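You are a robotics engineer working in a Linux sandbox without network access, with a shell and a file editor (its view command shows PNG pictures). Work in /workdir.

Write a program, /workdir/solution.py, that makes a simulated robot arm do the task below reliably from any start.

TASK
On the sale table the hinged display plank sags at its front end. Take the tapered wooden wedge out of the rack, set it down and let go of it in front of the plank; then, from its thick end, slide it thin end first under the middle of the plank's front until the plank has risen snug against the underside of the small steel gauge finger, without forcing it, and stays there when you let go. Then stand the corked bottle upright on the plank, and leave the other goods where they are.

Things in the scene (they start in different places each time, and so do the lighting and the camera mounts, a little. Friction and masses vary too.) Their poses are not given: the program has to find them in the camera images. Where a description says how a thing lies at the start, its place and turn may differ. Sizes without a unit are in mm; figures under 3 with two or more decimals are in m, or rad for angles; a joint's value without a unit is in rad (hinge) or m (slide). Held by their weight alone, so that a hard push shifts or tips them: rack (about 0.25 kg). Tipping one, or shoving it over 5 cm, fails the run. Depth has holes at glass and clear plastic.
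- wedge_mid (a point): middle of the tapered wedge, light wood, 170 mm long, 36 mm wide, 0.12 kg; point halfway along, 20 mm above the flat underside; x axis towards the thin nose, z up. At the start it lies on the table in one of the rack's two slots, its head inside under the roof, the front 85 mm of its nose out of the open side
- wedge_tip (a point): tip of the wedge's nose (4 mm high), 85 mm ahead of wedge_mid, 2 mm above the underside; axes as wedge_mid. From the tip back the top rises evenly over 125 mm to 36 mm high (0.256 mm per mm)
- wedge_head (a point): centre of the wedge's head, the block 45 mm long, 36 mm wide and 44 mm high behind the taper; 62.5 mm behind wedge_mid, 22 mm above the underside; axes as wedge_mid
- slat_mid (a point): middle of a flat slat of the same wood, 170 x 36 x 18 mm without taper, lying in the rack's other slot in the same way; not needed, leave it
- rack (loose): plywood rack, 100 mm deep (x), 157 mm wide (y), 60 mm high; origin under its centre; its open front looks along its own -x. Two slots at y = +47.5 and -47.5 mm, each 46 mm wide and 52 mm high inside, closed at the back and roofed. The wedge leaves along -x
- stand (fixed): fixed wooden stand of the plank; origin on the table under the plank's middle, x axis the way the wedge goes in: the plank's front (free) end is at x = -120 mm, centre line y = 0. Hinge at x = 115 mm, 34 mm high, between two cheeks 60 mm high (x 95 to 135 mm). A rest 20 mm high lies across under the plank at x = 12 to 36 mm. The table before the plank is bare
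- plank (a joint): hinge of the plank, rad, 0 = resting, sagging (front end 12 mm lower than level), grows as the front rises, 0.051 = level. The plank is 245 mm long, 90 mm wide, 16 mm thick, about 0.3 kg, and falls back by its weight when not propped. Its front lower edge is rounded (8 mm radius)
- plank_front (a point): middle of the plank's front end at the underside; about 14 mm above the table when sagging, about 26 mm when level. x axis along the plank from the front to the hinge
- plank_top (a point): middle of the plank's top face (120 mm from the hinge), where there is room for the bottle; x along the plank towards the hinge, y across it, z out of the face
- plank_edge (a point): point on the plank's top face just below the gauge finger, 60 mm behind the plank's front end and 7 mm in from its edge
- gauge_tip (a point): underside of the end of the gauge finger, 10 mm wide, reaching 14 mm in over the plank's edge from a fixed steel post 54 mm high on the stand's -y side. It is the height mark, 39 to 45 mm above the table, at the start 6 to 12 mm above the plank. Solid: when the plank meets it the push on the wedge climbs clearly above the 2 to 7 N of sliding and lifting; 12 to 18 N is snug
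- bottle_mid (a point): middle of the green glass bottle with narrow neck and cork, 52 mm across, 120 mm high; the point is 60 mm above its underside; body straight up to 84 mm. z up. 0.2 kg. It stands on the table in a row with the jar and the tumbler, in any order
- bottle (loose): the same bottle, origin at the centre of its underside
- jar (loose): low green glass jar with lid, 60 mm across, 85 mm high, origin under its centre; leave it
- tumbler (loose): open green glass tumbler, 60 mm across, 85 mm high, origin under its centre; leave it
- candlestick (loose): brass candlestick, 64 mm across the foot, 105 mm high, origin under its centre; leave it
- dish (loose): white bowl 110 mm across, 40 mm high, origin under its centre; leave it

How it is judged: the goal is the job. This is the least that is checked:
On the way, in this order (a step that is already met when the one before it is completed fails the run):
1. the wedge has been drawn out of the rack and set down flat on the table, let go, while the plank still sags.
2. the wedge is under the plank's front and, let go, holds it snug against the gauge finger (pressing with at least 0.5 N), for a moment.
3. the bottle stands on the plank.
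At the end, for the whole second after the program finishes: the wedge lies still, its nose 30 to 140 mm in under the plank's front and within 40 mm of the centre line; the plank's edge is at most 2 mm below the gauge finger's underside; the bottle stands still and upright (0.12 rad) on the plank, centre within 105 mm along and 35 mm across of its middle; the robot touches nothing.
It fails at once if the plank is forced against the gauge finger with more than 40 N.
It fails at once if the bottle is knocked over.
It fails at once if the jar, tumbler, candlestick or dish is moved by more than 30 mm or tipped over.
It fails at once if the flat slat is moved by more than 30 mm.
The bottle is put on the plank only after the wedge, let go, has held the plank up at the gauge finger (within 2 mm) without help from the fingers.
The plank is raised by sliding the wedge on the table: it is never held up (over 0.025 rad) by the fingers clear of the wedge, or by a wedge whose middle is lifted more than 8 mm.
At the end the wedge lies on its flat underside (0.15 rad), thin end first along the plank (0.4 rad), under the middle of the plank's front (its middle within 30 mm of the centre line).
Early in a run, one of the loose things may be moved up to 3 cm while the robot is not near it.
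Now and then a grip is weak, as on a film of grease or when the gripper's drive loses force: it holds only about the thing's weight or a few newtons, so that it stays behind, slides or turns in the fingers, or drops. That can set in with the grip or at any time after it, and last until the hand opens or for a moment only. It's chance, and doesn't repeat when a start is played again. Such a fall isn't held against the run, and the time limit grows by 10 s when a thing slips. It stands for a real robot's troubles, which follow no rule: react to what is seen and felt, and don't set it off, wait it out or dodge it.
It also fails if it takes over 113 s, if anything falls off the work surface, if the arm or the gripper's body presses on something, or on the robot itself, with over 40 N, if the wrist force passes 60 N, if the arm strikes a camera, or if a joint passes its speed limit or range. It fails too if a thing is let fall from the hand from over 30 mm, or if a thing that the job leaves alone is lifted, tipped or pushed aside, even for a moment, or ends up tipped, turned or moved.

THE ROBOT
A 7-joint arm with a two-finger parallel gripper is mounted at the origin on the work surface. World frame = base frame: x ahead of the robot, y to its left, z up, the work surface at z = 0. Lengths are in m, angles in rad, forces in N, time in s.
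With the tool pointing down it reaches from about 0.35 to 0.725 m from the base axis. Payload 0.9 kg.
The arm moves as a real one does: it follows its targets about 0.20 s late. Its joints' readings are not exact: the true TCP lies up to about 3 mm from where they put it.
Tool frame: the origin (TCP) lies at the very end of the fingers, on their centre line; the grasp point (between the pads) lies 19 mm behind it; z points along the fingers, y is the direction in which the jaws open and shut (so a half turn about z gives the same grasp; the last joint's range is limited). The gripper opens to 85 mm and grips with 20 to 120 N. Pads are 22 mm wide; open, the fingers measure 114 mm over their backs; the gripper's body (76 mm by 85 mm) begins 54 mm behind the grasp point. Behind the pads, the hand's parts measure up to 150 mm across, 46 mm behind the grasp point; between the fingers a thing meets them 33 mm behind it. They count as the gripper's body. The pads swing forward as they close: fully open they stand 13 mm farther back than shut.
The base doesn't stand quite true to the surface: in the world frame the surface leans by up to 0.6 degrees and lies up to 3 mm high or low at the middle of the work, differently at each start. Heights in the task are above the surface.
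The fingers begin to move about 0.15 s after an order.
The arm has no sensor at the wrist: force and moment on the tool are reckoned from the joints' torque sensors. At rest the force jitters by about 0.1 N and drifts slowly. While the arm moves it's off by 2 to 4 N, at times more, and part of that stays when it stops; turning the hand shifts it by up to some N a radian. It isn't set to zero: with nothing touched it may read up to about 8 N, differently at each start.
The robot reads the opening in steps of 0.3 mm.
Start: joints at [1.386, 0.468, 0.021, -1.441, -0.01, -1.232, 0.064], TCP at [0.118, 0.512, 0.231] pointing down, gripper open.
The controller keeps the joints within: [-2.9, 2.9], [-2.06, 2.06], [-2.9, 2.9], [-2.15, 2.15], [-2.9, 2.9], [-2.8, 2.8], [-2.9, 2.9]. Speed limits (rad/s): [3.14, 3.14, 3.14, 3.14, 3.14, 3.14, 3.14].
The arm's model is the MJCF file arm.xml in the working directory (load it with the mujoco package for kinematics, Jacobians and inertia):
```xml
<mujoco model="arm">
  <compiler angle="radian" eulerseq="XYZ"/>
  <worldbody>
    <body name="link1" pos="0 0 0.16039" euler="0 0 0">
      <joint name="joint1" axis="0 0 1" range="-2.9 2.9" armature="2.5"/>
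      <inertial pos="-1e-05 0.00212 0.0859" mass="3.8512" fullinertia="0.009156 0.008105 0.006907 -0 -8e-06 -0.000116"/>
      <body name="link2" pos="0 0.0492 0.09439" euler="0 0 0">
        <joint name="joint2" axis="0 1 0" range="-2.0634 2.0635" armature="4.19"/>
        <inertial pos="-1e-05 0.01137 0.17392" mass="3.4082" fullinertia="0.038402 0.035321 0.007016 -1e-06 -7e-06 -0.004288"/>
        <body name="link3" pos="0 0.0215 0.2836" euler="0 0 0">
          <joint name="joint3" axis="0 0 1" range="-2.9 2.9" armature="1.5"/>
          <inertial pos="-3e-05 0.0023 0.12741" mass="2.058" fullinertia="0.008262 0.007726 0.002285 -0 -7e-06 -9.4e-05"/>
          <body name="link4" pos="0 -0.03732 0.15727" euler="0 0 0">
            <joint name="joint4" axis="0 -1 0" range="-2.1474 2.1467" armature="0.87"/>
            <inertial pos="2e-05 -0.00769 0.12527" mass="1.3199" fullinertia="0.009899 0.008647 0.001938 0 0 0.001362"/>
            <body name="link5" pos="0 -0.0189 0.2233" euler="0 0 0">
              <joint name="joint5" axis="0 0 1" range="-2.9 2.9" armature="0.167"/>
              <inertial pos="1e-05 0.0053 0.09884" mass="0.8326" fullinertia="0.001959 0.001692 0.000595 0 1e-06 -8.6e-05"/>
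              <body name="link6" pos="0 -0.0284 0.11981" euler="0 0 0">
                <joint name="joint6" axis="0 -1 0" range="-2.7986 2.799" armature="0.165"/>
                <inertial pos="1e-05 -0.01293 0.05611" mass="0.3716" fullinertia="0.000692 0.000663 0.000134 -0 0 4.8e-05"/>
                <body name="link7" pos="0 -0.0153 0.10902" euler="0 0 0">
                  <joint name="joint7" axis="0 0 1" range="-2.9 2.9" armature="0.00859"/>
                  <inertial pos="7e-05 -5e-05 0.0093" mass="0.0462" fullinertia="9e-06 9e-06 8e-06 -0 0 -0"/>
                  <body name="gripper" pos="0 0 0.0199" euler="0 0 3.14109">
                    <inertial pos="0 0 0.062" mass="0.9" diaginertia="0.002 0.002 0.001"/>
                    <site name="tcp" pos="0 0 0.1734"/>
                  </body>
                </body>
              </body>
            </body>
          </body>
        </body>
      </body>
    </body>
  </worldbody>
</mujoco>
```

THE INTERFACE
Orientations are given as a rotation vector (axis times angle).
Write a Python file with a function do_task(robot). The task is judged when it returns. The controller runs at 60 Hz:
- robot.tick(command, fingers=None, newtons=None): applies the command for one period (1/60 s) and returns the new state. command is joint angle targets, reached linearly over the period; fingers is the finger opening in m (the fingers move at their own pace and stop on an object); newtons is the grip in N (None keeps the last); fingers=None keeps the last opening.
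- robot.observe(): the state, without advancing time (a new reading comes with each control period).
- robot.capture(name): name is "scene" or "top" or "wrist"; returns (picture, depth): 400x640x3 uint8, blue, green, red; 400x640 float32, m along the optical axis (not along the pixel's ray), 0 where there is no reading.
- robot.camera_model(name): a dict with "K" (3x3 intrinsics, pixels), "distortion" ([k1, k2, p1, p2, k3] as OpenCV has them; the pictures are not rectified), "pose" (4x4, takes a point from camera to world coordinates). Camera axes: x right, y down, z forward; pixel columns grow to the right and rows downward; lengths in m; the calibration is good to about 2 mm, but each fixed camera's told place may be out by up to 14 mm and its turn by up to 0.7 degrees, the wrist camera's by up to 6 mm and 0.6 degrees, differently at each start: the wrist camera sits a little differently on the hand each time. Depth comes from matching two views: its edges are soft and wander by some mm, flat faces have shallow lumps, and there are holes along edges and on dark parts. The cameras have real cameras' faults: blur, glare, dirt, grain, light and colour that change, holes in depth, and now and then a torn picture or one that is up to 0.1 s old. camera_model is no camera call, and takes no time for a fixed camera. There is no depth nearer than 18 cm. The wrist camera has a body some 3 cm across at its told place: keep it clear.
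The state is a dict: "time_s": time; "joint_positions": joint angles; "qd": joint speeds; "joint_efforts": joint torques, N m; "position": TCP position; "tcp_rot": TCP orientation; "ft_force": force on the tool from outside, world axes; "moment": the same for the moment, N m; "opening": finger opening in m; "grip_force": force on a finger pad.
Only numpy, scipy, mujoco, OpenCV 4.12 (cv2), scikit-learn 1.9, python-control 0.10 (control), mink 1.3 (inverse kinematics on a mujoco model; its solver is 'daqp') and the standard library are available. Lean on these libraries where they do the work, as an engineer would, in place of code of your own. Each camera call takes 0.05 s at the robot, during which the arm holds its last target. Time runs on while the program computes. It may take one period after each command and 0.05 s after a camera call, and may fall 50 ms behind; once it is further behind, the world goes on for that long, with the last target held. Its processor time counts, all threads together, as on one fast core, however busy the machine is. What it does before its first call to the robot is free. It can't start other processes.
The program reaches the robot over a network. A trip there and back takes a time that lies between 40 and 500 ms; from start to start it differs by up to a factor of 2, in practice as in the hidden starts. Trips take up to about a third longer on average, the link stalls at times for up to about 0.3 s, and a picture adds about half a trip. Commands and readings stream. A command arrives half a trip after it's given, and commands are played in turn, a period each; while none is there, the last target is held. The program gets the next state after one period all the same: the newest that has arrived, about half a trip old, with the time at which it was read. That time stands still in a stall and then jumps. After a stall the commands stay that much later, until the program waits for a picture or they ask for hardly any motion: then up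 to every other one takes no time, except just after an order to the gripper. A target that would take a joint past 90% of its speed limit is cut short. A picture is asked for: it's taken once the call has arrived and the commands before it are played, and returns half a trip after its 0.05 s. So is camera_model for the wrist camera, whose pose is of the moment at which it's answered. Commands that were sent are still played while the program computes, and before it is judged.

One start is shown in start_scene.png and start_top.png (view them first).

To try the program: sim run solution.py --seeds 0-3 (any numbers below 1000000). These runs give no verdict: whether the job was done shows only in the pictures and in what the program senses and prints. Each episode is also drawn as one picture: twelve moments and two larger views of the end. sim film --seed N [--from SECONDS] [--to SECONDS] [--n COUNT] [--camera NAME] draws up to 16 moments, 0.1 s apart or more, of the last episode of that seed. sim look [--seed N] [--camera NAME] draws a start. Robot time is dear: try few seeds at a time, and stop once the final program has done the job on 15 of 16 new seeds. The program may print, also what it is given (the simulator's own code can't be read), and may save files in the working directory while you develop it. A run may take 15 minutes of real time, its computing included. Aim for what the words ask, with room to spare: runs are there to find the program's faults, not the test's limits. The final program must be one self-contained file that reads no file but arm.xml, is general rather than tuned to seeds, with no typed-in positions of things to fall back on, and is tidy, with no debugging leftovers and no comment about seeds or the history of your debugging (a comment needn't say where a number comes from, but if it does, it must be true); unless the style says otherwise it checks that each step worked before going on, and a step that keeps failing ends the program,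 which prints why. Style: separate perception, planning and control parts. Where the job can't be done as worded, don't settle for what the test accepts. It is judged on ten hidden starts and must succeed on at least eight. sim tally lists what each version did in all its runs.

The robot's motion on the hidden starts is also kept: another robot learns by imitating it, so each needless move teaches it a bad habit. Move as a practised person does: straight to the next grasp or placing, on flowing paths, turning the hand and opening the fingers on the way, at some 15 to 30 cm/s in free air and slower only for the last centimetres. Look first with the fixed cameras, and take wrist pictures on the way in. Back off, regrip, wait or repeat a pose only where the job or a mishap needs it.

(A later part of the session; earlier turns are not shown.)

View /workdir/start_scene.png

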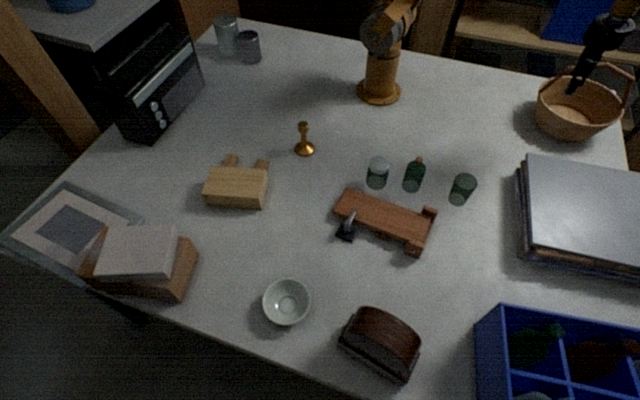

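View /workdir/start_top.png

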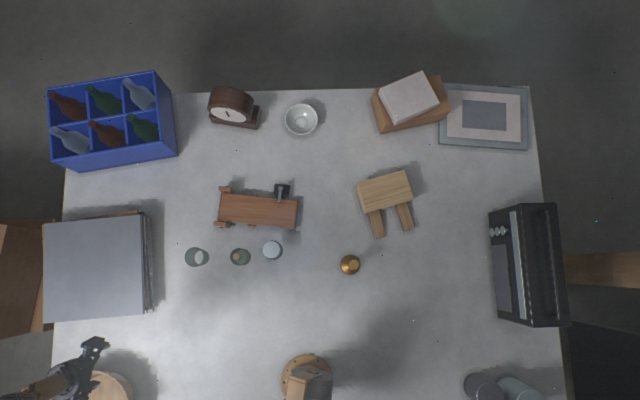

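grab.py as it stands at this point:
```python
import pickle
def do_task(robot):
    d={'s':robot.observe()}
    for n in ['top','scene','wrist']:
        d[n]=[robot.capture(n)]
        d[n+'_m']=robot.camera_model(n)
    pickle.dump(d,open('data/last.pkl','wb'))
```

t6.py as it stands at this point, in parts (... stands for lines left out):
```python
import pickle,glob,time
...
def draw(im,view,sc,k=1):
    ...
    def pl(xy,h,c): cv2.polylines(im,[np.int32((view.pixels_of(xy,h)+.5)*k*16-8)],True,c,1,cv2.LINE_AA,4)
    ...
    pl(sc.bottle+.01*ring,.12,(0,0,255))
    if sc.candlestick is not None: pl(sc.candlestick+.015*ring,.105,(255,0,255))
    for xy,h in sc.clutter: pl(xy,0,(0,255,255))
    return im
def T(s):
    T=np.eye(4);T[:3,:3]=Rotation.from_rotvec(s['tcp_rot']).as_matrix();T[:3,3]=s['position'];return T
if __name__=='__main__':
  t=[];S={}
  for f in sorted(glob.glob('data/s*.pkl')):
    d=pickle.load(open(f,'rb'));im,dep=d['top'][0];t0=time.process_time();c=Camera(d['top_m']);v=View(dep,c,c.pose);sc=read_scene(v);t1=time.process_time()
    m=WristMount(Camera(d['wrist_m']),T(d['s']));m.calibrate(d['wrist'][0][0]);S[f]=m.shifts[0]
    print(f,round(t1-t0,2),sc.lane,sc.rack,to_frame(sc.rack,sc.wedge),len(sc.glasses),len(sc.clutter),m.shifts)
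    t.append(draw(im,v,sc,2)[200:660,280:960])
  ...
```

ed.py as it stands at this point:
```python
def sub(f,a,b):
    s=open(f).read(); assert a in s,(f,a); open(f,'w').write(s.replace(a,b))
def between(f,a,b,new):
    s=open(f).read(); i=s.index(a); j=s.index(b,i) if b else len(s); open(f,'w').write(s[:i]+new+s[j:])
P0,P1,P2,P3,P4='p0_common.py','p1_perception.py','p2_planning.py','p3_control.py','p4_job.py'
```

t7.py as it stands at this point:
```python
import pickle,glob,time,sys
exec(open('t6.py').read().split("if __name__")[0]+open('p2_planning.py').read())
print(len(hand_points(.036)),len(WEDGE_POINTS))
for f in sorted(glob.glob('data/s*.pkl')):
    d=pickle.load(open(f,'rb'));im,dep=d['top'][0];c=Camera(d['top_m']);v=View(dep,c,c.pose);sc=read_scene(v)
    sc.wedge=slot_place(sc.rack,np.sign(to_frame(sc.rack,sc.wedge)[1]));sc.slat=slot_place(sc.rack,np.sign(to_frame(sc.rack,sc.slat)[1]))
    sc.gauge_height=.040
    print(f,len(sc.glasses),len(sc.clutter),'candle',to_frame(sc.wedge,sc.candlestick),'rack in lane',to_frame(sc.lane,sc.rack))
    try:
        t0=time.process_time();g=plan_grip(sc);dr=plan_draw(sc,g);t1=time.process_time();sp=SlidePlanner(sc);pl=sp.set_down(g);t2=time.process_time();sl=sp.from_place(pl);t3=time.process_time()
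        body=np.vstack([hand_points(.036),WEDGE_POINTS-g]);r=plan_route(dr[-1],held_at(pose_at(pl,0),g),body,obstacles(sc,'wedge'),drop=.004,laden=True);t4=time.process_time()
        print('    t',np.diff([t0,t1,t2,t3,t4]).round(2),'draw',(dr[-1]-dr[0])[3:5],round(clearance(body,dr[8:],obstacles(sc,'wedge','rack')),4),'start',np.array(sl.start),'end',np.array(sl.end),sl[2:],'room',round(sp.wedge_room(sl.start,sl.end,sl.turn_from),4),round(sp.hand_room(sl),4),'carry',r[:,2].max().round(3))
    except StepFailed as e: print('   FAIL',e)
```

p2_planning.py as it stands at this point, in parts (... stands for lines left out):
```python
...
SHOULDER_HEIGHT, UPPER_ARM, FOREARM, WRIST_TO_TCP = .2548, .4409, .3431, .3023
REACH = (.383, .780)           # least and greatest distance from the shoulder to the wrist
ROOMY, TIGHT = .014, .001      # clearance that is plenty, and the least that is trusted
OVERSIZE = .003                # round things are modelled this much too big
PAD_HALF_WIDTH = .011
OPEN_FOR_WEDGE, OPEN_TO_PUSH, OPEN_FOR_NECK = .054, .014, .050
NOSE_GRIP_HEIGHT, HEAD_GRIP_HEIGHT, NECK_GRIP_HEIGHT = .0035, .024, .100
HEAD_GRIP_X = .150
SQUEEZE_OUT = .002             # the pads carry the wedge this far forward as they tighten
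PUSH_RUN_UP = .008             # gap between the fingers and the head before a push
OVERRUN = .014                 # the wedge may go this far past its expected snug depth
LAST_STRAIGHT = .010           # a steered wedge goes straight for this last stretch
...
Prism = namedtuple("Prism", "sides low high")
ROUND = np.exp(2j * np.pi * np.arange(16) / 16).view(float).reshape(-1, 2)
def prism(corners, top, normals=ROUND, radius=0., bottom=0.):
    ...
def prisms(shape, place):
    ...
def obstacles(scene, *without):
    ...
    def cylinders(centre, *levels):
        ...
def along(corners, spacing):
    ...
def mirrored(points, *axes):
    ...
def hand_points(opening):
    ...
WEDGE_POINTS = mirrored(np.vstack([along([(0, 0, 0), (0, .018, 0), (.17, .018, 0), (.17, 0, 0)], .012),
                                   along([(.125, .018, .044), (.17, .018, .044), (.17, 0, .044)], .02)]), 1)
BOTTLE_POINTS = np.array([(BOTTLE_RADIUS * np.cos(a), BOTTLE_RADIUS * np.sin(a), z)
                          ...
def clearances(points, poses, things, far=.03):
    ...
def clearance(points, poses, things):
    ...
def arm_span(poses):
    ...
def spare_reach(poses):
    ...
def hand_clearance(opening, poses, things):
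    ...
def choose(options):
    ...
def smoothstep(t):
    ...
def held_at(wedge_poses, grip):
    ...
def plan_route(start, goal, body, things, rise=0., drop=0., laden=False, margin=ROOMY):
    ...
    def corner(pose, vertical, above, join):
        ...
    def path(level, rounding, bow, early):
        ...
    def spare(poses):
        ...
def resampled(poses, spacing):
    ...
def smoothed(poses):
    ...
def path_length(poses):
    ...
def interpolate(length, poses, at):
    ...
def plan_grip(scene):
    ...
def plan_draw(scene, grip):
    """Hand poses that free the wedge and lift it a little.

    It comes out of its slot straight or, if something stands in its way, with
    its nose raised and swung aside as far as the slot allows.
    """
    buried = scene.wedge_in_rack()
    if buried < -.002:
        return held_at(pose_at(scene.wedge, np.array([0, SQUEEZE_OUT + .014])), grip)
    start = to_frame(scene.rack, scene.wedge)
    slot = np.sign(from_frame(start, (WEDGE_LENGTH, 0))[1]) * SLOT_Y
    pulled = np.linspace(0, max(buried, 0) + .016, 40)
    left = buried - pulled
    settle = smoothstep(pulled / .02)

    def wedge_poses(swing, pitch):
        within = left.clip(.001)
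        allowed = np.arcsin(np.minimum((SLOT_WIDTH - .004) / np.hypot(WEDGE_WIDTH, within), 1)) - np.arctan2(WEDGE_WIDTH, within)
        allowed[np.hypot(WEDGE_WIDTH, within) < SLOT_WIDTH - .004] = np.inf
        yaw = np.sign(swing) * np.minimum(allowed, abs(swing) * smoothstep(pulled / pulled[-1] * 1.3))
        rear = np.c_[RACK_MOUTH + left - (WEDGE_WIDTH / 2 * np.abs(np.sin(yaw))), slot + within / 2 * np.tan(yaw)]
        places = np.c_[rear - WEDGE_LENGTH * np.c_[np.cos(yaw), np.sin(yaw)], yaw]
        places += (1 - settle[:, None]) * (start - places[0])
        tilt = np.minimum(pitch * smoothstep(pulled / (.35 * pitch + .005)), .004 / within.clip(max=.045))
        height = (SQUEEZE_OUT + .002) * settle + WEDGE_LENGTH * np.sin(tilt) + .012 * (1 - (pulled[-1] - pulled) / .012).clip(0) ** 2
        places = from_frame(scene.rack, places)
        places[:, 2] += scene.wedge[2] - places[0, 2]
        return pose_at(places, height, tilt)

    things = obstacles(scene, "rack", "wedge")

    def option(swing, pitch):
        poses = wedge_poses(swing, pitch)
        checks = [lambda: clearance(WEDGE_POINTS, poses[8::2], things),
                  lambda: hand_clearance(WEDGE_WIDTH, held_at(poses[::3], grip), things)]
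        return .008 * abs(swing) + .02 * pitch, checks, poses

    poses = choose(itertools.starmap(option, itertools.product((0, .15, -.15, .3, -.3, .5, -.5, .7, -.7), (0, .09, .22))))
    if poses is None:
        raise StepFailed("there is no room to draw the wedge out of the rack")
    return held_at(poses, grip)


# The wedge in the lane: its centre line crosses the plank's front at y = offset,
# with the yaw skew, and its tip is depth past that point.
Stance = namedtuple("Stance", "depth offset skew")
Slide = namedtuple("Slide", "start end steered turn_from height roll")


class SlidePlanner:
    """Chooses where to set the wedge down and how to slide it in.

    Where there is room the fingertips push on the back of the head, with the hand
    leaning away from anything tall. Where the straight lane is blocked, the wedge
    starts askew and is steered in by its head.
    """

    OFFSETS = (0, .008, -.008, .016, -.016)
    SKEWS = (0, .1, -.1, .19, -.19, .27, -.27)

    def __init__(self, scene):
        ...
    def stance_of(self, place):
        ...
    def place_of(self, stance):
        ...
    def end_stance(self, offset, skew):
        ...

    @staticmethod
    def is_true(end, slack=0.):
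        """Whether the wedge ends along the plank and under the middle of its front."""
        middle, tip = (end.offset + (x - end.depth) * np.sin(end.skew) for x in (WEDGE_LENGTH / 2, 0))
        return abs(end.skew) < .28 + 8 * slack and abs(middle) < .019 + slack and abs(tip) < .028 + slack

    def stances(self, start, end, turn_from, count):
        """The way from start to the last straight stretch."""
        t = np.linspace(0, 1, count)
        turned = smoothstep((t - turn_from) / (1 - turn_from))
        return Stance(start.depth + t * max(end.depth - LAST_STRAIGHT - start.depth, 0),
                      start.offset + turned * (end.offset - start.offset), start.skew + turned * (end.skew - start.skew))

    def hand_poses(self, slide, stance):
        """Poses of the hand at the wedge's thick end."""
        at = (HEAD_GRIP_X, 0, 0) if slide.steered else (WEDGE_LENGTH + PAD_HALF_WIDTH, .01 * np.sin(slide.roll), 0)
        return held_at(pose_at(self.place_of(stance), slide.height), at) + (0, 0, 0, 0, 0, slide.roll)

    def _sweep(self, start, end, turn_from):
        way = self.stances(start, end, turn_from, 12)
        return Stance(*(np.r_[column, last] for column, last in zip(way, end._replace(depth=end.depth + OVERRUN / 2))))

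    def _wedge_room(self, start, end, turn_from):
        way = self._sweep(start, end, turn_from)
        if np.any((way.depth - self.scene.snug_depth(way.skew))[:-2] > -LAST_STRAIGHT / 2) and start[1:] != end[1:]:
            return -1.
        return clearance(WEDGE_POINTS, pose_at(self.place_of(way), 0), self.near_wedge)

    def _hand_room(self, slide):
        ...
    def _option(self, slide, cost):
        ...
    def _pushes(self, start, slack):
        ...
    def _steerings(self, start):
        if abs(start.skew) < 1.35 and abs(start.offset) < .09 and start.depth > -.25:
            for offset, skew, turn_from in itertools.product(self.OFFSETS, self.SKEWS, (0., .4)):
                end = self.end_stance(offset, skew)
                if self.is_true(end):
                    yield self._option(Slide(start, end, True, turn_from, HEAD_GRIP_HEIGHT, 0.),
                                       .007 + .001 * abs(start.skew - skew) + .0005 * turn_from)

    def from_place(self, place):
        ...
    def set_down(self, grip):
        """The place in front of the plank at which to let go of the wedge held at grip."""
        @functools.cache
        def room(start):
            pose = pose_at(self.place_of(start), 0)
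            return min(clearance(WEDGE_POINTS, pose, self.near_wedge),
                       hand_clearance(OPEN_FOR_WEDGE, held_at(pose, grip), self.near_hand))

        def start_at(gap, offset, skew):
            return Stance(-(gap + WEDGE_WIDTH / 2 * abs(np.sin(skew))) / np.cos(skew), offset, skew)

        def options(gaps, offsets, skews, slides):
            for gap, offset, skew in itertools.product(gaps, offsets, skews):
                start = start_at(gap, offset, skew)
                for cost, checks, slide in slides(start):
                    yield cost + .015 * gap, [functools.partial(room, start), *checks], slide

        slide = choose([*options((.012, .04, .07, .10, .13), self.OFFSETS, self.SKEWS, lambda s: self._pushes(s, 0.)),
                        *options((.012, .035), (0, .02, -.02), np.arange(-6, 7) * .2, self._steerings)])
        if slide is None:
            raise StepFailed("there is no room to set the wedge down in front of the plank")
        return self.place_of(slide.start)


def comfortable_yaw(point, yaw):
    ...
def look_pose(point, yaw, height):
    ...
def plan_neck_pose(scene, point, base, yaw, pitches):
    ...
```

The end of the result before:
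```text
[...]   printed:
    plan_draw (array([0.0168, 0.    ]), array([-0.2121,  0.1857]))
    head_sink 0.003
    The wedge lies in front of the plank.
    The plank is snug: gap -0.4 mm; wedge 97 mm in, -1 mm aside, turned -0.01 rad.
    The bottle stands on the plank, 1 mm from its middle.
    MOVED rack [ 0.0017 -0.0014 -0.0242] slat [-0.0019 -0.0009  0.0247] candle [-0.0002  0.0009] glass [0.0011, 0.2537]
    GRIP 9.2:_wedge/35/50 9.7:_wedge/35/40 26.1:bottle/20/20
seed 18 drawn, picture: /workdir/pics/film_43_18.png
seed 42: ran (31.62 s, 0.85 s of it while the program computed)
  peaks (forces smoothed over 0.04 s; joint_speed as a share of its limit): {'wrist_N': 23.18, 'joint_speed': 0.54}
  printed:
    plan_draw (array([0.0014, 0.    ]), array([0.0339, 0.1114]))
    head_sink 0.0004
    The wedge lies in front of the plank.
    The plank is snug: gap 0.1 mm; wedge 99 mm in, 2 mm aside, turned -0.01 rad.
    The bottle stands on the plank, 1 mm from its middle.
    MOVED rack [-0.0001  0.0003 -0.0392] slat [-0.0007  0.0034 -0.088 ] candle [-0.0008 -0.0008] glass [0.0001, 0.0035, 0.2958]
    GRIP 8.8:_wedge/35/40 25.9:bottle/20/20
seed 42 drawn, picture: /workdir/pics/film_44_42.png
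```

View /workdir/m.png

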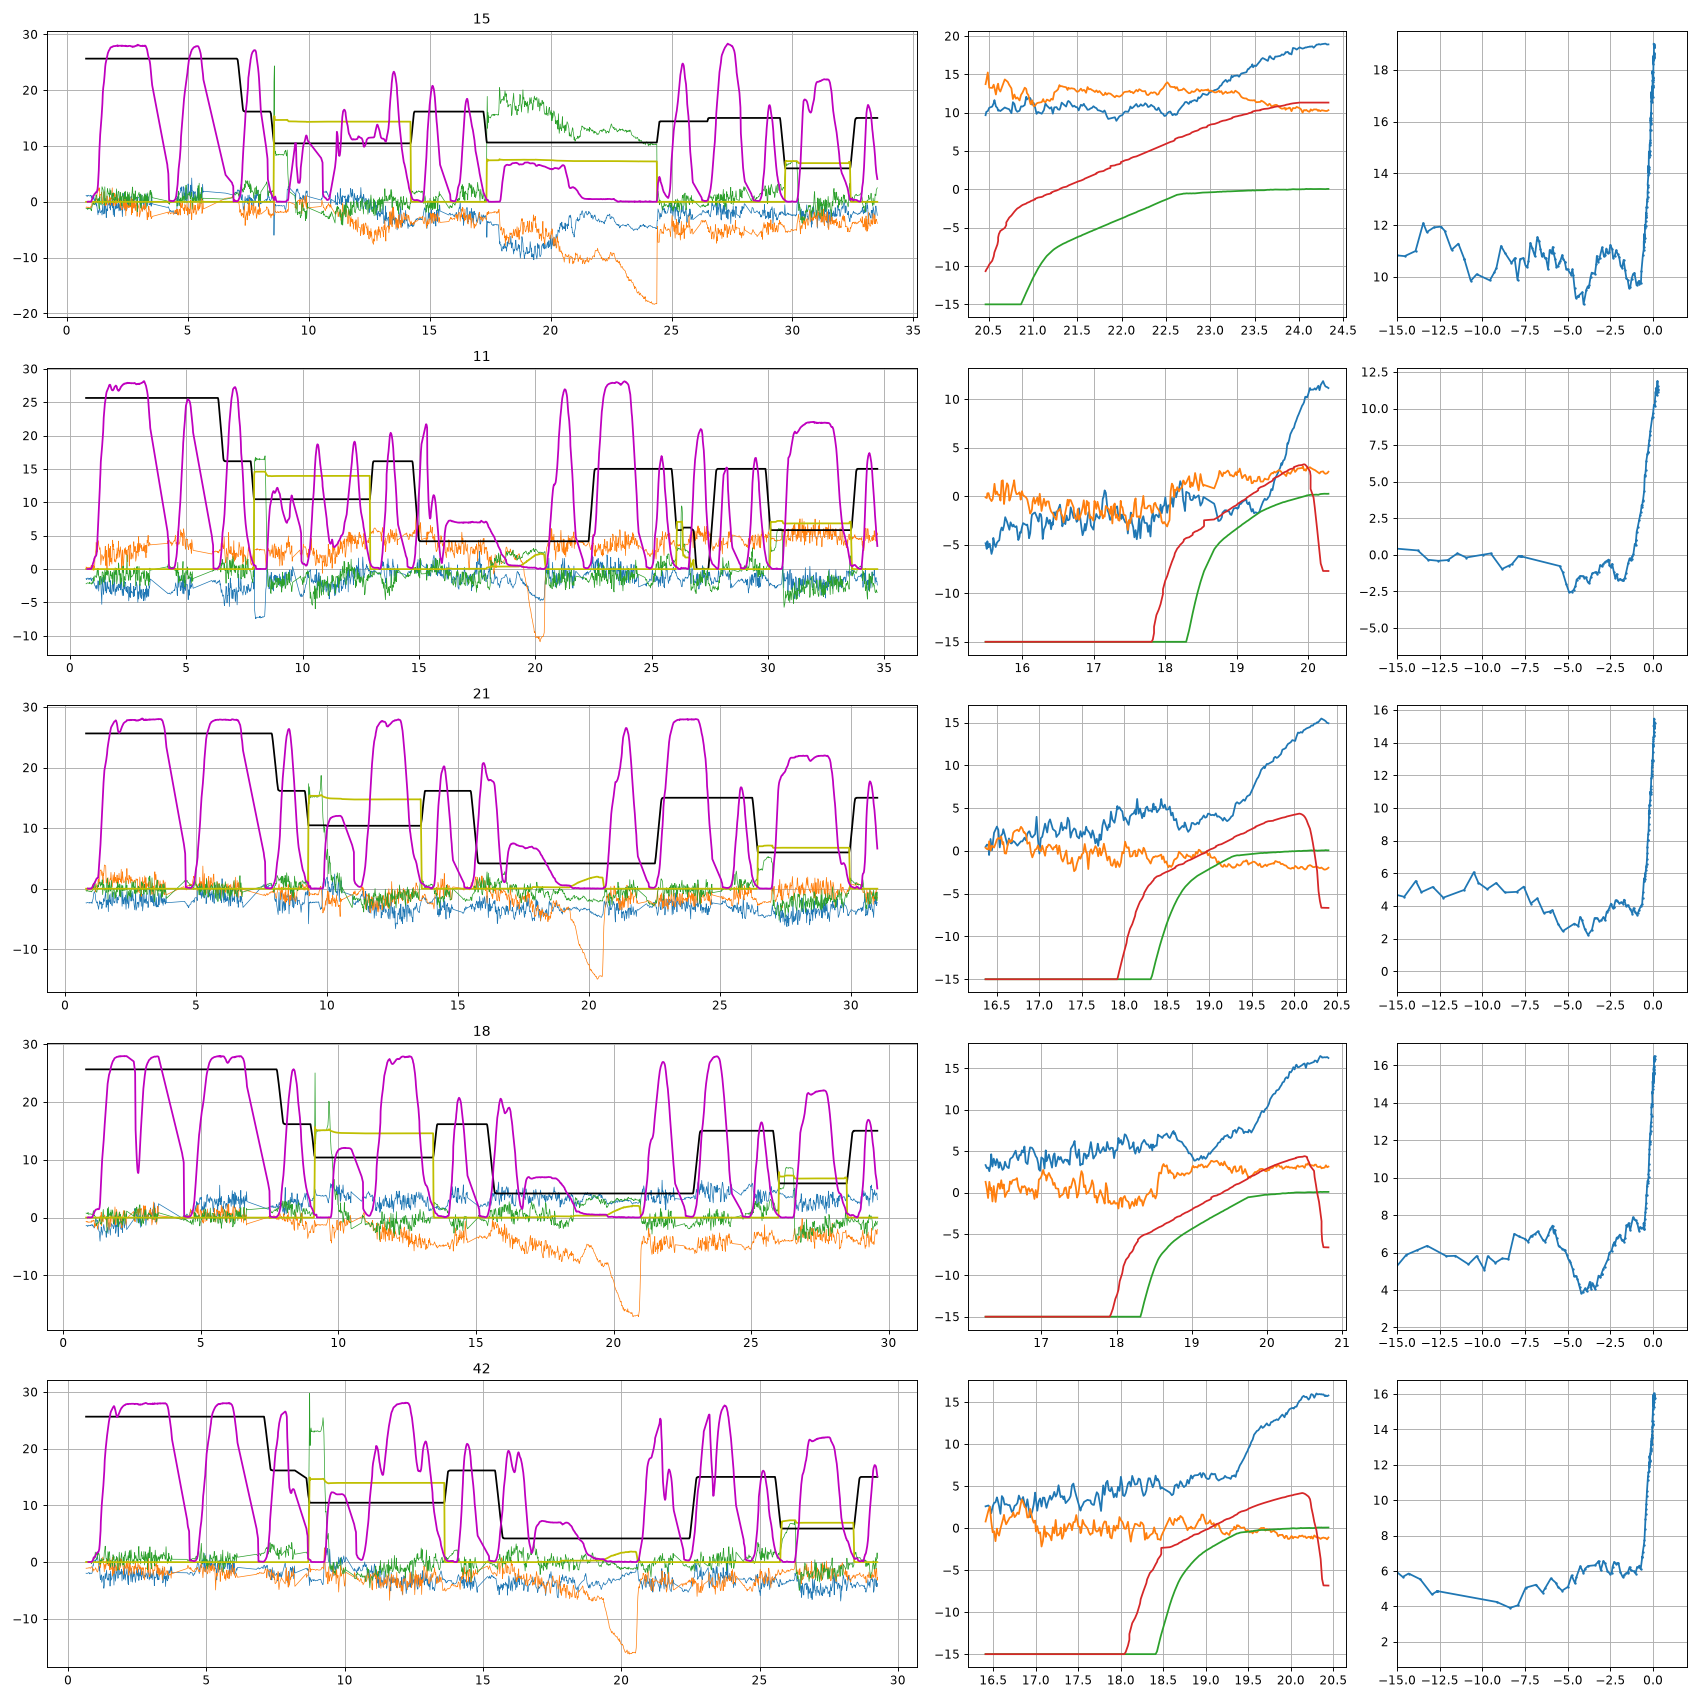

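```bash
cd /workdir; rm -f pics/look*; time (for s in $(seq 1000 1199); do sim look --seed $s --camera top | sed "s/^/$s /"; done > looks.txt); cat > scr.py <<'E'
import cv2,numpy as np
from scipy.spatial.distance import cdist
R=[]
for l in open('looks.txt'):
    s,_,f=l.split();im=cv2.imread(f);c=im[140:300,170:500].astype(np.float32);w=(c[...,2]-c[...,0])/(c.sum(2)+10);w-=np.median(w)
    m=cv2.morphologyEx((w>.045).astype(np.uint8),cv2.MORPH_OPEN,np.ones((5,5)));n,lab,st,ce=cv2.connectedComponentsWithStats(m)
    b=sorted([i for i in range(1,n) if st[i,4]>1300],key=lambda i:ce[i,0])
    if len(b)<2: R.append((0 if len(b)==1 and st[b[0],4]>4200 else 99,s,im));continue
    a,r=[np.argwhere(lab==i)[::3] for i in b[:2]];front=a[a[:,1]>a[:,1].max()-6].mean(0)
    R.append((np.hypot(*(r-front).T).min()*3.1,s,im))
R.sort(key=lambda x:x[0]);print([(int(d),s) for d,s,_ in R[:40]])
im=[cv2.putText(cv2.resize(i[120:310,190:470],None,fx=1.3,fy=1.3),f'{s} {int(d)}',(5,20),0,.7,(0,0,255),2) for d,s,i in R if d!=99][:20]
cv2.imwrite('m.png',np.vstack([np.hstack(im[i:i+5]) for i in range(0,20,5)]))
E
python scr.py
```

View /workdir/m.png

```text
[(71, '1078'), (72, '1180'), (73, '1143'), (75, '1152'), (87, '1195'), (88, '1103'), (91, '1123'), (95, '1087'), (99, '1029'), (99, '1115'), (104, '1156'), (110, '1061'), (113, '1175'), (114, '1144'), (117, '1189'), (127, '1027'), (128, '1132'), (128, '1133'), (135, '1102'), (136, '1154'), (139, '1072'), (142, '1039'), (144, '1036'), (144, '1158'), (145, '1050'), (146, '1068'), (146, '1032'), (150, '1094'), (155, '1108'), (155, '1146'), (156, '1167'), (160, '1000'), (160, '1176'), (160, '1149'), (164, '1107'), (167, '1052'), (169, '1151'), (172, '1058'), (175, '1171'), (179, '1079')]

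real	7m16.346s
user	0m6.123s
sys	0m1.547s
```

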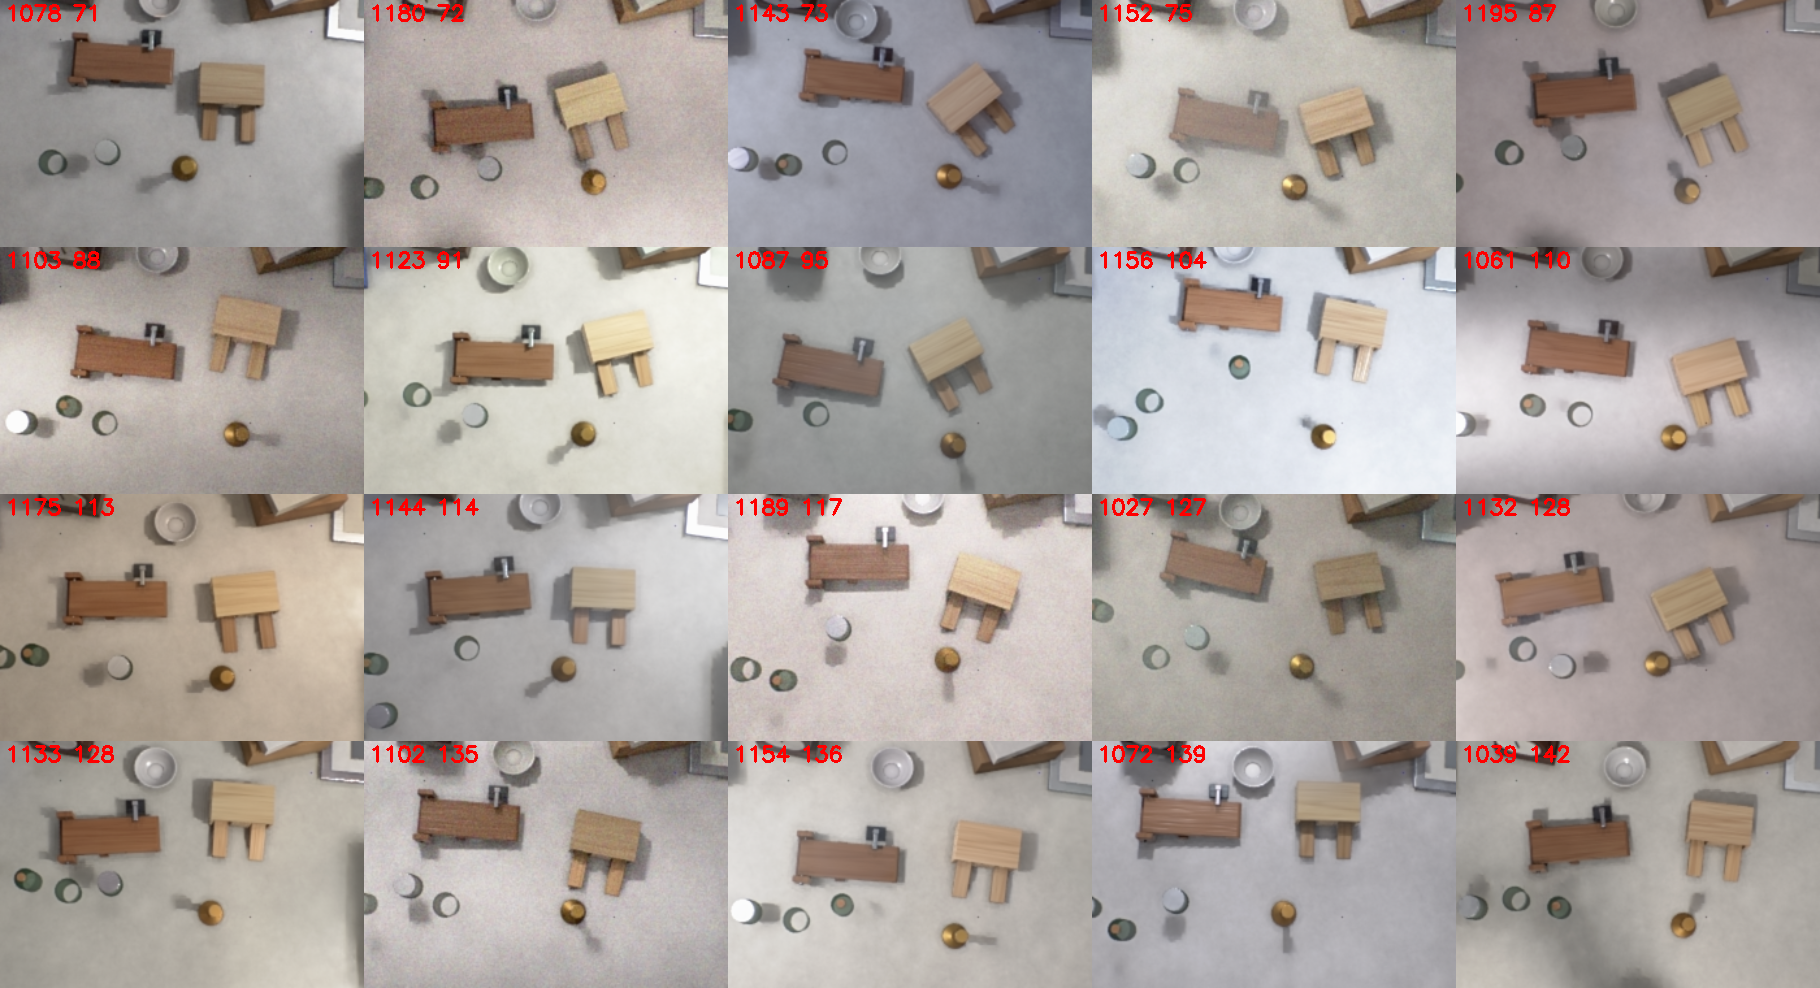

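```bash
cd /workdir; cat > grab.py <<'E'
import pickle
def do_task(robot):
    pickle.dump({'top':[robot.capture('top')],'top_m':robot.camera_model('top')},open('data/last.pkl','wb'))
E
for s in 1078 1180 1143 1152 1195 1103 1123 1087 1156 1061 1175 1144 1189 1132 1102; do sim run grab.py --seeds $s >/dev/null; mv data/last.pkl data/t$s.pkl; done
cat > t12.py <<'E'
import pickle,glob,time,sys
exec(open('t6.py').read().split("if __name__")[0]+open('p2_planning.py').read())
for f in sorted(glob.glob('data/t1*.pkl')):
    d=pickle.load(open(f,'rb'));im,dep=d['top'][0];c=Camera(d['top_m']);v=View(dep,c,c.pose);sc=read_scene(v)
    side=np.sign(to_frame(sc.rack,sc.wedge)[1]);sc.wedge=slot_place(sc.rack,side);sc.slat=slot_place(sc.rack,-side)
    print(f,'side',side,'lane',sc.lane,'rack in lane',to_frame(sc.lane,sc.rack),'candle',to_frame(sc.wedge,sc.candlestick))
    for gh in (.0395,.042,.0445):
      sc.gauge_height=gh
      try:
        g=plan_grip(sc);dr=plan_draw(sc,g);t1=time.process_time();sp=SlidePlanner(sc);pl=sp.set_down(g);t2=time.process_time();sl=sp.from_place(pl)
        print('    ',gh,round(t2-t1,1),'draw',round(clearance(np.vstack([hand_points(.036),WEDGE_POINTS-g]),dr[8:],obstacles(sc,'wedge','rack')),4),'start',np.array(sl.start),'end',np.array(sl.end),sl[2:],'room',round(sp.wedge_room(sl.start,sl.end,sl.turn_from),4),round(sp.hand_room(sl),4))
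      except StepFailed as e: print('    ',gh,'FAIL',e)
E
OMP_NUM_THREADS=1 python t12.py
```

```text
data/t1061.pkl side 1.0 lane [ 0.5611 -0.0535 -1.6846] rack in lane [0.1983 0.0024 2.0122] candle [-0.0007  0.0869]
     0.0395 1.2 draw 0.0136 start [-0.0502  0.02    1.    ] end [0.0781 0.     0.27  ] (True, 0.4, 0.024, 0.0) room 0.0016 0.0002
     0.042 1.0 draw 0.0136 start [-0.0502  0.02    1.    ] end [0.0907 0.008  0.27  ] (True, 0.4, 0.024, 0.0) room 0.0098 0.0045
     0.0445 0.9 draw 0.0136 start [-0.0502  0.02    1.    ] end [0.1056 0.     0.    ] (True, 0.4, 0.024, 0.0) room 0.0054 0.0045
data/t1078.pkl side 1.0 lane [ 0.6695 -0.0542 -1.6251] rack in lane [ 0.1468 -0.0423  1.6154] candle [-0.0673  0.063 ]
     0.0395 FAIL there is no room to set the wedge down in front of the plank
     0.042 FAIL there is no room to set the wedge down in front of the plank
     0.0445 FAIL there is no room to set the wedge down in front of the plank
data/t1087.pkl side -1.0 lane [ 0.5046 -0.0072 -1.7461] rack in lane [0.1481 0.0939 2.197 ] candle [-0.0808  0.1351]
     0.0395 0.9 draw 0.03 start [-0.0269 -0.     -0.6   ] end [ 0.0781 -0.016  -0.27  ] (True, 0.0, 0.024, 0.0) room 0.0108 0.01
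     0.042 0.8 draw 0.03 start [-0.0269 -0.     -0.6   ] end [ 0.0907 -0.008  -0.27  ] (True, 0.4, 0.024, 0.0) room 0.0108 0.0099
     0.0445 0.7 draw 0.03 start [-0.0269 -0.     -0.6   ] end [ 0.104 -0.008 -0.19 ] (True, 0.4, 0.024, 0.0) room 0.0108 0.01
data/t1102.pkl side -1.0 lane [ 0.606  -0.0118 -1.653 ] rack in lane [ 0.2182 -0.0186  1.4175] candle [-0.0645  0.0839]
     0.0395 0.3 draw 0.019 start [-0.0358  0.02    0.8   ] end [0.0803 0.     0.    ] (True, 0.4, 0.024, 0.0) room 0.0197 0.013
     0.042 0.2 draw 0.019 start [-0.0269  0.02    0.6   ] end [0.0929 0.     0.    ] (True, 0.4, 0.024, 0.0) room 0.0242 0.0147
     0.0445 0.2 draw 0.019 start [-0.0269  0.02    0.6   ] end [0.1056 0.     0.    ] (True, 0.4, 0.024, 0.0) room 0.0271 0.0171
data/t1103.pkl side 1.0 lane [ 0.5536 -0.0501 -1.6912] rack in lane [0.167  0.1176 1.4687] candle [-0.1466 -0.0812]
     0.0395 0.2 draw 0.03 start [-0.0174 -0.008  -0.27  ] end [ 0.0781 -0.008  -0.27  ] (False, 0.0, 0.016, 0) room 0.0187 0.0189
     0.042 0.1 draw 0.03 start [-0.0174 -0.008  -0.27  ] end [ 0.0907 -0.008  -0.27  ] (False, 0.0, 0.016, 0) room 0.0166 0.0191
     0.0445 0.1 draw 0.03 start [-0.0174 -0.008  -0.27  ] end [ 0.1034 -0.008  -0.27  ] (False, 0.0, 0.016, 0) room 0.0162 0.0192
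data/t1123.pkl side -1.0 lane [ 0.5373 -0.073  -1.5969] rack in lane [0.1589 0.067  1.8421] candle [-0.0804  0.1876]
     0.0395 0.5 draw 0.03 start [-0.0269 -0.02   -0.6   ] end [ 0.0781 -0.008  -0.27  ] (True, 0.4, 0.024, 0.0) room -0.0016 -0.0003
     0.042 0.6 draw 0.03 start [-0.0269 -0.02   -0.6   ] end [ 0.0907 -0.016  -0.27  ] (True, 0.4, 0.024, 0.0) room 0.0036 0.0047
     0.0445 0.5 draw 0.03 start [-0.0269 -0.02   -0.6   ] end [ 0.1034 -0.008  -0.27  ] (True, 0.4, 0.024, 0.0) room 0.0051 0.0046
data/t1132.pkl side -1.0 lane [ 0.6258  0.0282 -1.3653] rack in lane [ 0.2069 -0.0796  1.8122] candle [0.0204 0.1823]
     0.0395 0.1 draw 0.03 start [-0.0139 -0.      0.1   ] end [ 0.0794 -0.      0.1   ] (False, 0.0, 0.028, 0) room 0.03 0.016
     0.042 0.1 draw 0.03 start [-0.0139 -0.      0.1   ] end [ 0.0921 -0.      0.1   ] (False, 0.0, 0.028, 0) room 0.03 0.016
     0.0445 0.1 draw 0.03 start [-0.0139 -0.      0.1   ] end [ 0.1047 -0.      0.1   ] (False, 0.0, 0.028, 0) room 0.03 0.016
data/t1143.pkl side -1.0 lane [ 0.6178 -0.0789 -1.6753] rack in lane [ 0.1551 -0.0219  2.3563] candle [0.0084 0.2017]
     0.0395 0.9 draw 0.03 start [-0.0269  0.02    0.6   ] end [0.0781 0.016  0.27  ] (True, 0.4, 0.024, 0.0) room 0.0183 0.0045
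     0.042 0.9 draw 0.03 start [-0.0269  0.02    0.6   ] end [0.0907 0.016  0.27  ] (True, 0.4, 0.024, 0.0) room 0.0237 0.0069
     0.0445 0.8 draw 0.03 start [-0.0269  0.02    0.6   ] end [0.1034 0.016  0.27  ] (True, 0.4, 0.024, 0.0) room 0.0241 0.0107
data/t1144.pkl side 1.0 lane [ 0.5812 -0.055  -1.4351] rack in lane [ 0.1809 -0.0245  1.4265] candle [-0.0627  0.0417]
     0.0395 FAIL there is no room to set the wedge down in front of the plank
     0.042 0.4 draw 0.0141 start [-0.0358  0.02    0.8   ] end [0.0907 0.     0.27  ] (True, 0.4, 0.024, 0.0) room 0.0003 -0.0021
     0.0445 0.4 draw 0.0141 start [-0.0358  0.02    0.8   ] end [0.1034 0.016  0.27  ] (True, 0.4, 0.024, 0.0) room 0.0111 0.0026
data/t1152.pkl side -1.0 lane [ 0.4998 -0.0795 -1.7316] rack in lane [0.1361 0.0597 2.0483] candle [-0.0001  0.1958]
     0.0395 FAIL there is no room to set the wedge down in front of the plank
     0.042 FAIL there is no room to set the wedge down in front of the plank
     0.0445 FAIL there is no room to set the wedge down in front of the plank
data/t1156.pkl side -1.0 lane [ 0.6723 -0.0856 -1.6661] rack in lane [ 0.1803 -0.0152  1.4413] candle [-0.1528  0.0606]
     0.0395 FAIL there is no room to set the wedge down in front of the plank
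     0.042 FAIL there is no room to set the wedge down in front of the plank
     0.0445 FAIL there is no room to set the wedge down in front of the plank
data/t1175.pkl side 1.0 lane [ 0.5897 -0.025  -1.5509] rack in lane [0.1938 0.0053 1.6635] candle [-0.0631  0.0303]
     0.0395 FAIL there is no room to set the wedge down in front of the plank
     0.042 0.7 draw 0.008 start [-0.0502  0.02   -1.    ] end [ 0.0907 -0.016  -0.27  ] (True, 0.4, 0.024, 0.0) room 0.002 0.0014
     0.0445 0.4 draw 0.008 start [-0.0502  0.02   -1.    ] end [0.1056 0.     0.    ] (True, 0.4, 0.024, 0.0) room 0.002 0.0016
data/t1180.pkl side -1.0 lane [ 0.5445 -0.0218 -1.5081] rack in lane [0.1514 0.0337 1.7269] candle [-0.062   0.0906]
     0.0395 FAIL there is no room to set the wedge down in front of the plank
     0.042 FAIL there is no room to set the wedge down in front of the plank
     0.0445 FAIL there is no room to set the wedge down in front of the plank
data/t1189.pkl side -1.0 lane [ 0.6419 -0.0729 -1.5826] rack in lane [ 0.1831 -0.0561  1.2312] candle [-0.0733  0.0688]
     0.0395 0.3 draw 0.0234 start [-0.0174  0.016   0.27  ] end [0.0781 0.016  0.27  ] (False, 0.0, 0.028, 0) room 0.0139 0.0063
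     0.042 0.4 draw 0.0234 start [-0.0174  0.016   0.27  ] end [0.0907 0.016  0.27  ] (False, 0.0, 0.028, 0) room 0.0136 0.0063
     0.0445 0.5 draw 0.0234 start [-0.0174  0.016   0.27  ] end [0.1034 0.016  0.27  ] (False, 0.0, 0.028, 0) room 0.0136 0.0063
data/t1195.pkl side 1.0 lane [ 0.5922 -0.0606 -1.4992] rack in lane [ 0.1632 -0.0558  1.8619] candle [-0.0419  0.0711]
     0.0395 1.1 draw 0.0161 start [-0.0206  0.02    0.4   ] end [0.0781 0.016  0.27  ] (True, 0.0, 0.024, 0.0) room 0.0234 0.0155
     0.042 1.1 draw 0.0161 start [-0.0206  0.02    0.4   ] end [0.0907 0.016  0.27  ] (True, 0.0, 0.024, 0.0) room 0.0241 0.0156
     0.0445 1.1 draw 0.0161 start [-0.0206  0.02    0.4   ] end [0.104 0.016 0.19 ] (True, 0.0, 0.024, 0.0) room 0.0227 0.0142
```

```bash
cd /workdir; cp p2_planning.py p2_bak.txt; python - <<'E'
from ed import *
between(P2,"    def stances(","    def hand_poses",'''    def stances(self, start, end, turn_from, count):
        """The way from start to the last straight stretch; the turn begins at the share turn_from of it.

        The later the turn, the sooner the wedge goes deep, though never as far as snug.
        """
        t = np.linspace(0, 1, count)
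        turned = smoothstep((t - turn_from) / (1 - turn_from))
        offset, skew = (a + turned * (b - a) for a, b in zip(start[1:], end[1:]))
        depth = start.depth + t * (1 + 1.5 * turn_from) * (end.depth - LAST_STRAIGHT - start.depth)
        deepest = self.scene.snug_depth(skew) - LAST_STRAIGHT - WEDGE_WIDTH / 4 * (np.abs(np.tan(skew)) - abs(np.tan(end.skew))).clip(0)
        return Stance(np.minimum(depth, np.minimum(deepest, end.depth - LAST_STRAIGHT)).clip(start.depth), offset, skew)

''')
sub(P2,'''        if np.any((way.depth - self.scene.snug_depth(way.skew))[:-2] > -LAST_STRAIGHT / 2) and start[1:] != end[1:]:
            return -1.
''','')
sub(P2,"self.SKEWS, (0., .4))","self.SKEWS, (0., .2, .45))")
sub(P2,"*options((.012, .035), (0, .02, -.02), np.arange(-6, 7) * .2, self._steerings)","*options((.008, .03), (0, .02, -.02, .045, -.045), self.START_SKEWS, self._steerings)")
sub(P2,"    SKEWS = (0, .1, -.1, .19, -.19, .27, -.27)\n","    SKEWS = (0, .1, -.1, .19, -.19, .27, -.27)\n    START_SKEWS = [side * skew for skew in (.25, .45, .65, .85, 1., 1.15, 1.28) for side in (1, -1)]\n")
sub(P2,"abs(start.skew) < 1.35","abs(start.skew) < 1.4")
E
OMP_NUM_THREADS=1 python t12.py | cut -c1-175
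```

```text
data/t1061.pkl side 1.0 lane [ 0.5611 -0.0535 -1.6846] rack in lane [0.1983 0.0024 2.0122] candle [-0.0007  0.0869]
     0.0395 2.3 draw 0.0136 start [-0.0326  0.045   0.85  ] end [0.0794 0.     0.1   ] (True, 0.45, 0.024, 0.0) room 0.0055 0.0055
     0.042 1.1 draw 0.0136 start [-0.0326  0.02    0.85  ] end [0.0929 0.     0.    ] (True, 0.45, 0.024, 0.0) room 0.015 0.0112
     0.0445 0.4 draw 0.0136 start [-0.0326  0.02    0.85  ] end [0.1056 0.     0.    ] (True, 0.45, 0.024, 0.0) room 0.0257 0.018
data/t1078.pkl side 1.0 lane [ 0.6695 -0.0542 -1.6251] rack in lane [ 0.1468 -0.0423  1.6154] candle [-0.0673  0.063 ]
     0.0395 FAIL there is no room to set the wedge down in front of the plank
     0.042 FAIL there is no room to set the wedge down in front of the plank
     0.0445 1.8 draw 0.0159 start [-0.0129  0.045   0.25  ] end [0.1034 0.016  0.27  ] (True, 0.0, 0.024, 0.0) room 0.0066 -0.0025
data/t1087.pkl side -1.0 lane [ 0.5046 -0.0072 -1.7461] rack in lane [0.1481 0.0939 2.197 ] candle [-0.0808  0.1351]
     0.0395 1.8 draw 0.03 start [-0.0237 -0.     -0.65  ] end [ 0.0781 -0.016  -0.27  ] (True, 0.2, 0.024, 0.0) room 0.0134 0.0125
     0.042 1.3 draw 0.03 start [-0.0237 -0.     -0.65  ] end [ 0.0913 -0.008  -0.19  ] (True, 0.2, 0.024, 0.0) room 0.0134 0.0121
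     0.0445 0.8 draw 0.03 start [-0.0237 -0.     -0.65  ] end [ 0.1056 -0.008   0.    ] (True, 0.2, 0.024, 0.0) room 0.0134 0.012
data/t1102.pkl side -1.0 lane [ 0.606  -0.0118 -1.653 ] rack in lane [ 0.2182 -0.0186  1.4175] candle [-0.0645  0.0839]
     0.0395 0.3 draw 0.019 start [-0.0237  0.02    0.65  ] end [0.0803 0.     0.    ] (True, 0.45, 0.024, 0.0) room 0.027 0.0244
     0.042 0.3 draw 0.019 start [-0.0237  0.02    0.65  ] end [0.0929 0.     0.    ] (True, 0.2, 0.024, 0.0) room 0.0271 0.0155
     0.0445 0.3 draw 0.019 start [-0.0237  0.02    0.65  ] end [0.1056 0.     0.    ] (True, 0.2, 0.024, 0.0) room 0.0281 0.0167
data/t1103.pkl side 1.0 lane [ 0.5536 -0.0501 -1.6912] rack in lane [0.167  0.1176 1.4687] candle [-0.1466 -0.0812]
     0.0395 0.2 draw 0.03 start [-0.0174 -0.008  -0.27  ] end [ 0.0781 -0.008  -0.27  ] (False, 0.0, 0.016, 0) room 0.0187 0.0189
     0.042 0.2 draw 0.03 start [-0.0174 -0.008  -0.27  ] end [ 0.0907 -0.008  -0.27  ] (False, 0.0, 0.016, 0) room 0.0166 0.0191
     0.0445 0.2 draw 0.03 start [-0.0174 -0.008  -0.27  ] end [ 0.1034 -0.008  -0.27  ] (False, 0.0, 0.016, 0) room 0.0162 0.0192
data/t1123.pkl side -1.0 lane [ 0.5373 -0.073  -1.5969] rack in lane [0.1589 0.067  1.8421] candle [-0.0804  0.1876]
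     0.0395 1.4 draw 0.03 start [-0.0176 -0.045  -0.45  ] end [ 0.0781 -0.016  -0.27  ] (True, 0.45, 0.024, 0.0) room 0.0073 0.0045
     0.042 0.8 draw 0.03 start [-0.0176 -0.045  -0.45  ] end [ 0.0929 -0.008   0.    ] (True, 0.45, 0.024, 0.0) room 0.006 0.006
     0.0445 0.8 draw 0.03 start [-0.0176 -0.045  -0.45  ] end [0.1056 0.     0.    ] (True, 0.45, 0.024, 0.0) room 0.0072 0.0058
data/t1132.pkl side -1.0 lane [ 0.6258  0.0282 -1.3653] rack in lane [ 0.2069 -0.0796  1.8122] candle [0.0204 0.1823]
     0.0395 0.1 draw 0.03 start [-0.0139 -0.      0.1   ] end [ 0.0794 -0.      0.1   ] (False, 0.0, 0.028, 0) room 0.03 0.016
     0.042 0.2 draw 0.03 start [-0.0139 -0.      0.1   ] end [ 0.0921 -0.      0.1   ] (False, 0.0, 0.028, 0) room 0.03 0.016
     0.0445 0.2 draw 0.03 start [-0.0139 -0.      0.1   ] end [ 0.1047 -0.      0.1   ] (False, 0.0, 0.028, 0) room 0.03 0.016
data/t1143.pkl side -1.0 lane [ 0.6178 -0.0789 -1.6753] rack in lane [ 0.1551 -0.0219  2.3563] candle [0.0084 0.2017]
     0.0395 2.6 draw 0.03 start [-0.0176  0.045   0.45  ] end [0.0781 0.008  0.27  ] (True, 0.2, 0.024, 0.0) room 0.007 0.0042
     0.042 2.5 draw 0.03 start [-0.0237  0.02    0.65  ] end [0.0907 0.016  0.27  ] (True, 0.2, 0.024, 0.0) room 0.0248 0.0102
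     0.0445 2.2 draw 0.03 start [-0.0237  0.02    0.65  ] end [0.104 0.016 0.19 ] (True, 0.2, 0.024, 0.0) room 0.0232 0.013
data/t1144.pkl side 1.0 lane [ 0.5812 -0.055  -1.4351] rack in lane [ 0.1809 -0.0245  1.4265] candle [-0.0627  0.0417]
     0.0395 0.6 draw 0.0141 start [-0.0176  0.045   0.45  ] end [0.0803 0.     0.    ] (True, 0.45, 0.024, 0.0) room 0.0026 0.0044
     0.042 0.5 draw 0.0141 start [-0.0237  0.045   0.65  ] end [0.0929 0.     0.    ] (True, 0.45, 0.024, 0.0) room 0.0078 0.0086
     0.0445 0.5 draw 0.0141 start [-0.0237  0.045   0.65  ] end [0.1056 0.     0.    ] (True, 0.45, 0.024, 0.0) room 0.0082 0.0086
data/t1152.pkl side -1.0 lane [ 0.4998 -0.0795 -1.7316] rack in lane [0.1361 0.0597 2.0483] candle [-0.0001  0.1958]
     0.0395 FAIL there is no room to set the wedge down in front of the plank
     0.042 FAIL there is no room to set the wedge down in front of the plank
     0.0445 FAIL there is no room to set the wedge down in front of the plank
data/t1156.pkl side -1.0 lane [ 0.6723 -0.0856 -1.6661] rack in lane [ 0.1803 -0.0152  1.4413] candle [-0.1528  0.0606]
     0.0395 1.5 draw 0.03 start [-0.088  0.02  -1.28 ] end [ 0.0781  0.     -0.27  ] (True, 0.45, 0.024, 0.0) room -0.0022 -0.0024
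     0.042 0.9 draw 0.03 start [-0.0598 -0.02   -1.15  ] end [0.0929 0.     0.    ] (True, 0.45, 0.024, 0.0) room 0.0054 0.0045
     0.0445 0.5 draw 0.03 start [-0.0598 -0.045  -1.15  ] end [0.1056 0.     0.    ] (True, 0.45, 0.024, 0.0) room 0.013 0.0119
data/t1175.pkl side 1.0 lane [ 0.5897 -0.025  -1.5509] rack in lane [0.1938 0.0053 1.6635] candle [-0.0631  0.0303]
     0.0395 1.0 draw 0.008 start [-0.0237  0.045   0.65  ] end [0.0803 0.     0.    ] (True, 0.45, 0.024, 0.0) room 0.0063 0.0049
     0.042 0.7 draw 0.008 start [-0.0237  0.045   0.65  ] end [0.0929 0.     0.    ] (True, 0.45, 0.024, 0.0) room 0.0078 0.0138
     0.0445 0.8 draw 0.008 start [-0.0237  0.045   0.65  ] end [0.1056 0.     0.    ] (True, 0.45, 0.024, 0.0) room 0.0082 0.017
data/t1180.pkl side -1.0 lane [ 0.5445 -0.0218 -1.5081] rack in lane [0.1514 0.0337 1.7269] candle [-0.062   0.0906]
     0.0395 FAIL there is no room to set the wedge down in front of the plank
     0.042 FAIL there is no room to set the wedge down in front of the plank
     0.0445 FAIL there is no room to set the wedge down in front of the plank
data/t1189.pkl side -1.0 lane [ 0.6419 -0.0729 -1.5826] rack in lane [ 0.1831 -0.0561  1.2312] candle [-0.0733  0.0688]
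     0.0395 0.7 draw 0.0234 start [-0.0176  0.02    0.45  ] end [0.0803 0.     0.    ] (True, 0.45, 0.024, 0.0) room 0.0128 0.0099
     0.042 0.8 draw 0.0234 start [-0.0176  0.02    0.45  ] end [0.0929 0.     0.    ] (True, 0.45, 0.024, 0.0) room 0.0241 0.0099
     0.0445 0.7 draw 0.0234 start [-0.0176  0.02    0.45  ] end [0.1056 0.     0.    ] (True, 0.45, 0.024, 0.0) room 0.024 0.0099
data/t1195.pkl side 1.0 lane [ 0.5922 -0.0606 -1.4992] rack in lane [ 0.1632 -0.0558  1.8619] candle [-0.0419  0.0711]
     0.0395 3.0 draw 0.0161 start [-0.0176  0.02    0.45  ] end [0.0781 0.016  0.27  ] (True, 0.0, 0.024, 0.0) room 0.0244 0.0155
     0.042 3.1 draw 0.0161 start [-0.0176  0.02    0.45  ] end [0.0907 0.016  0.27  ] (True, 0.0, 0.024, 0.0) room 0.024 0.0156
     0.0445 2.7 draw 0.0161 start [-0.0176  0.02    0.45  ] end [0.104 0.016 0.19 ] (True, 0.0, 0.024, 0.0) room 0.0232 0.0143
```

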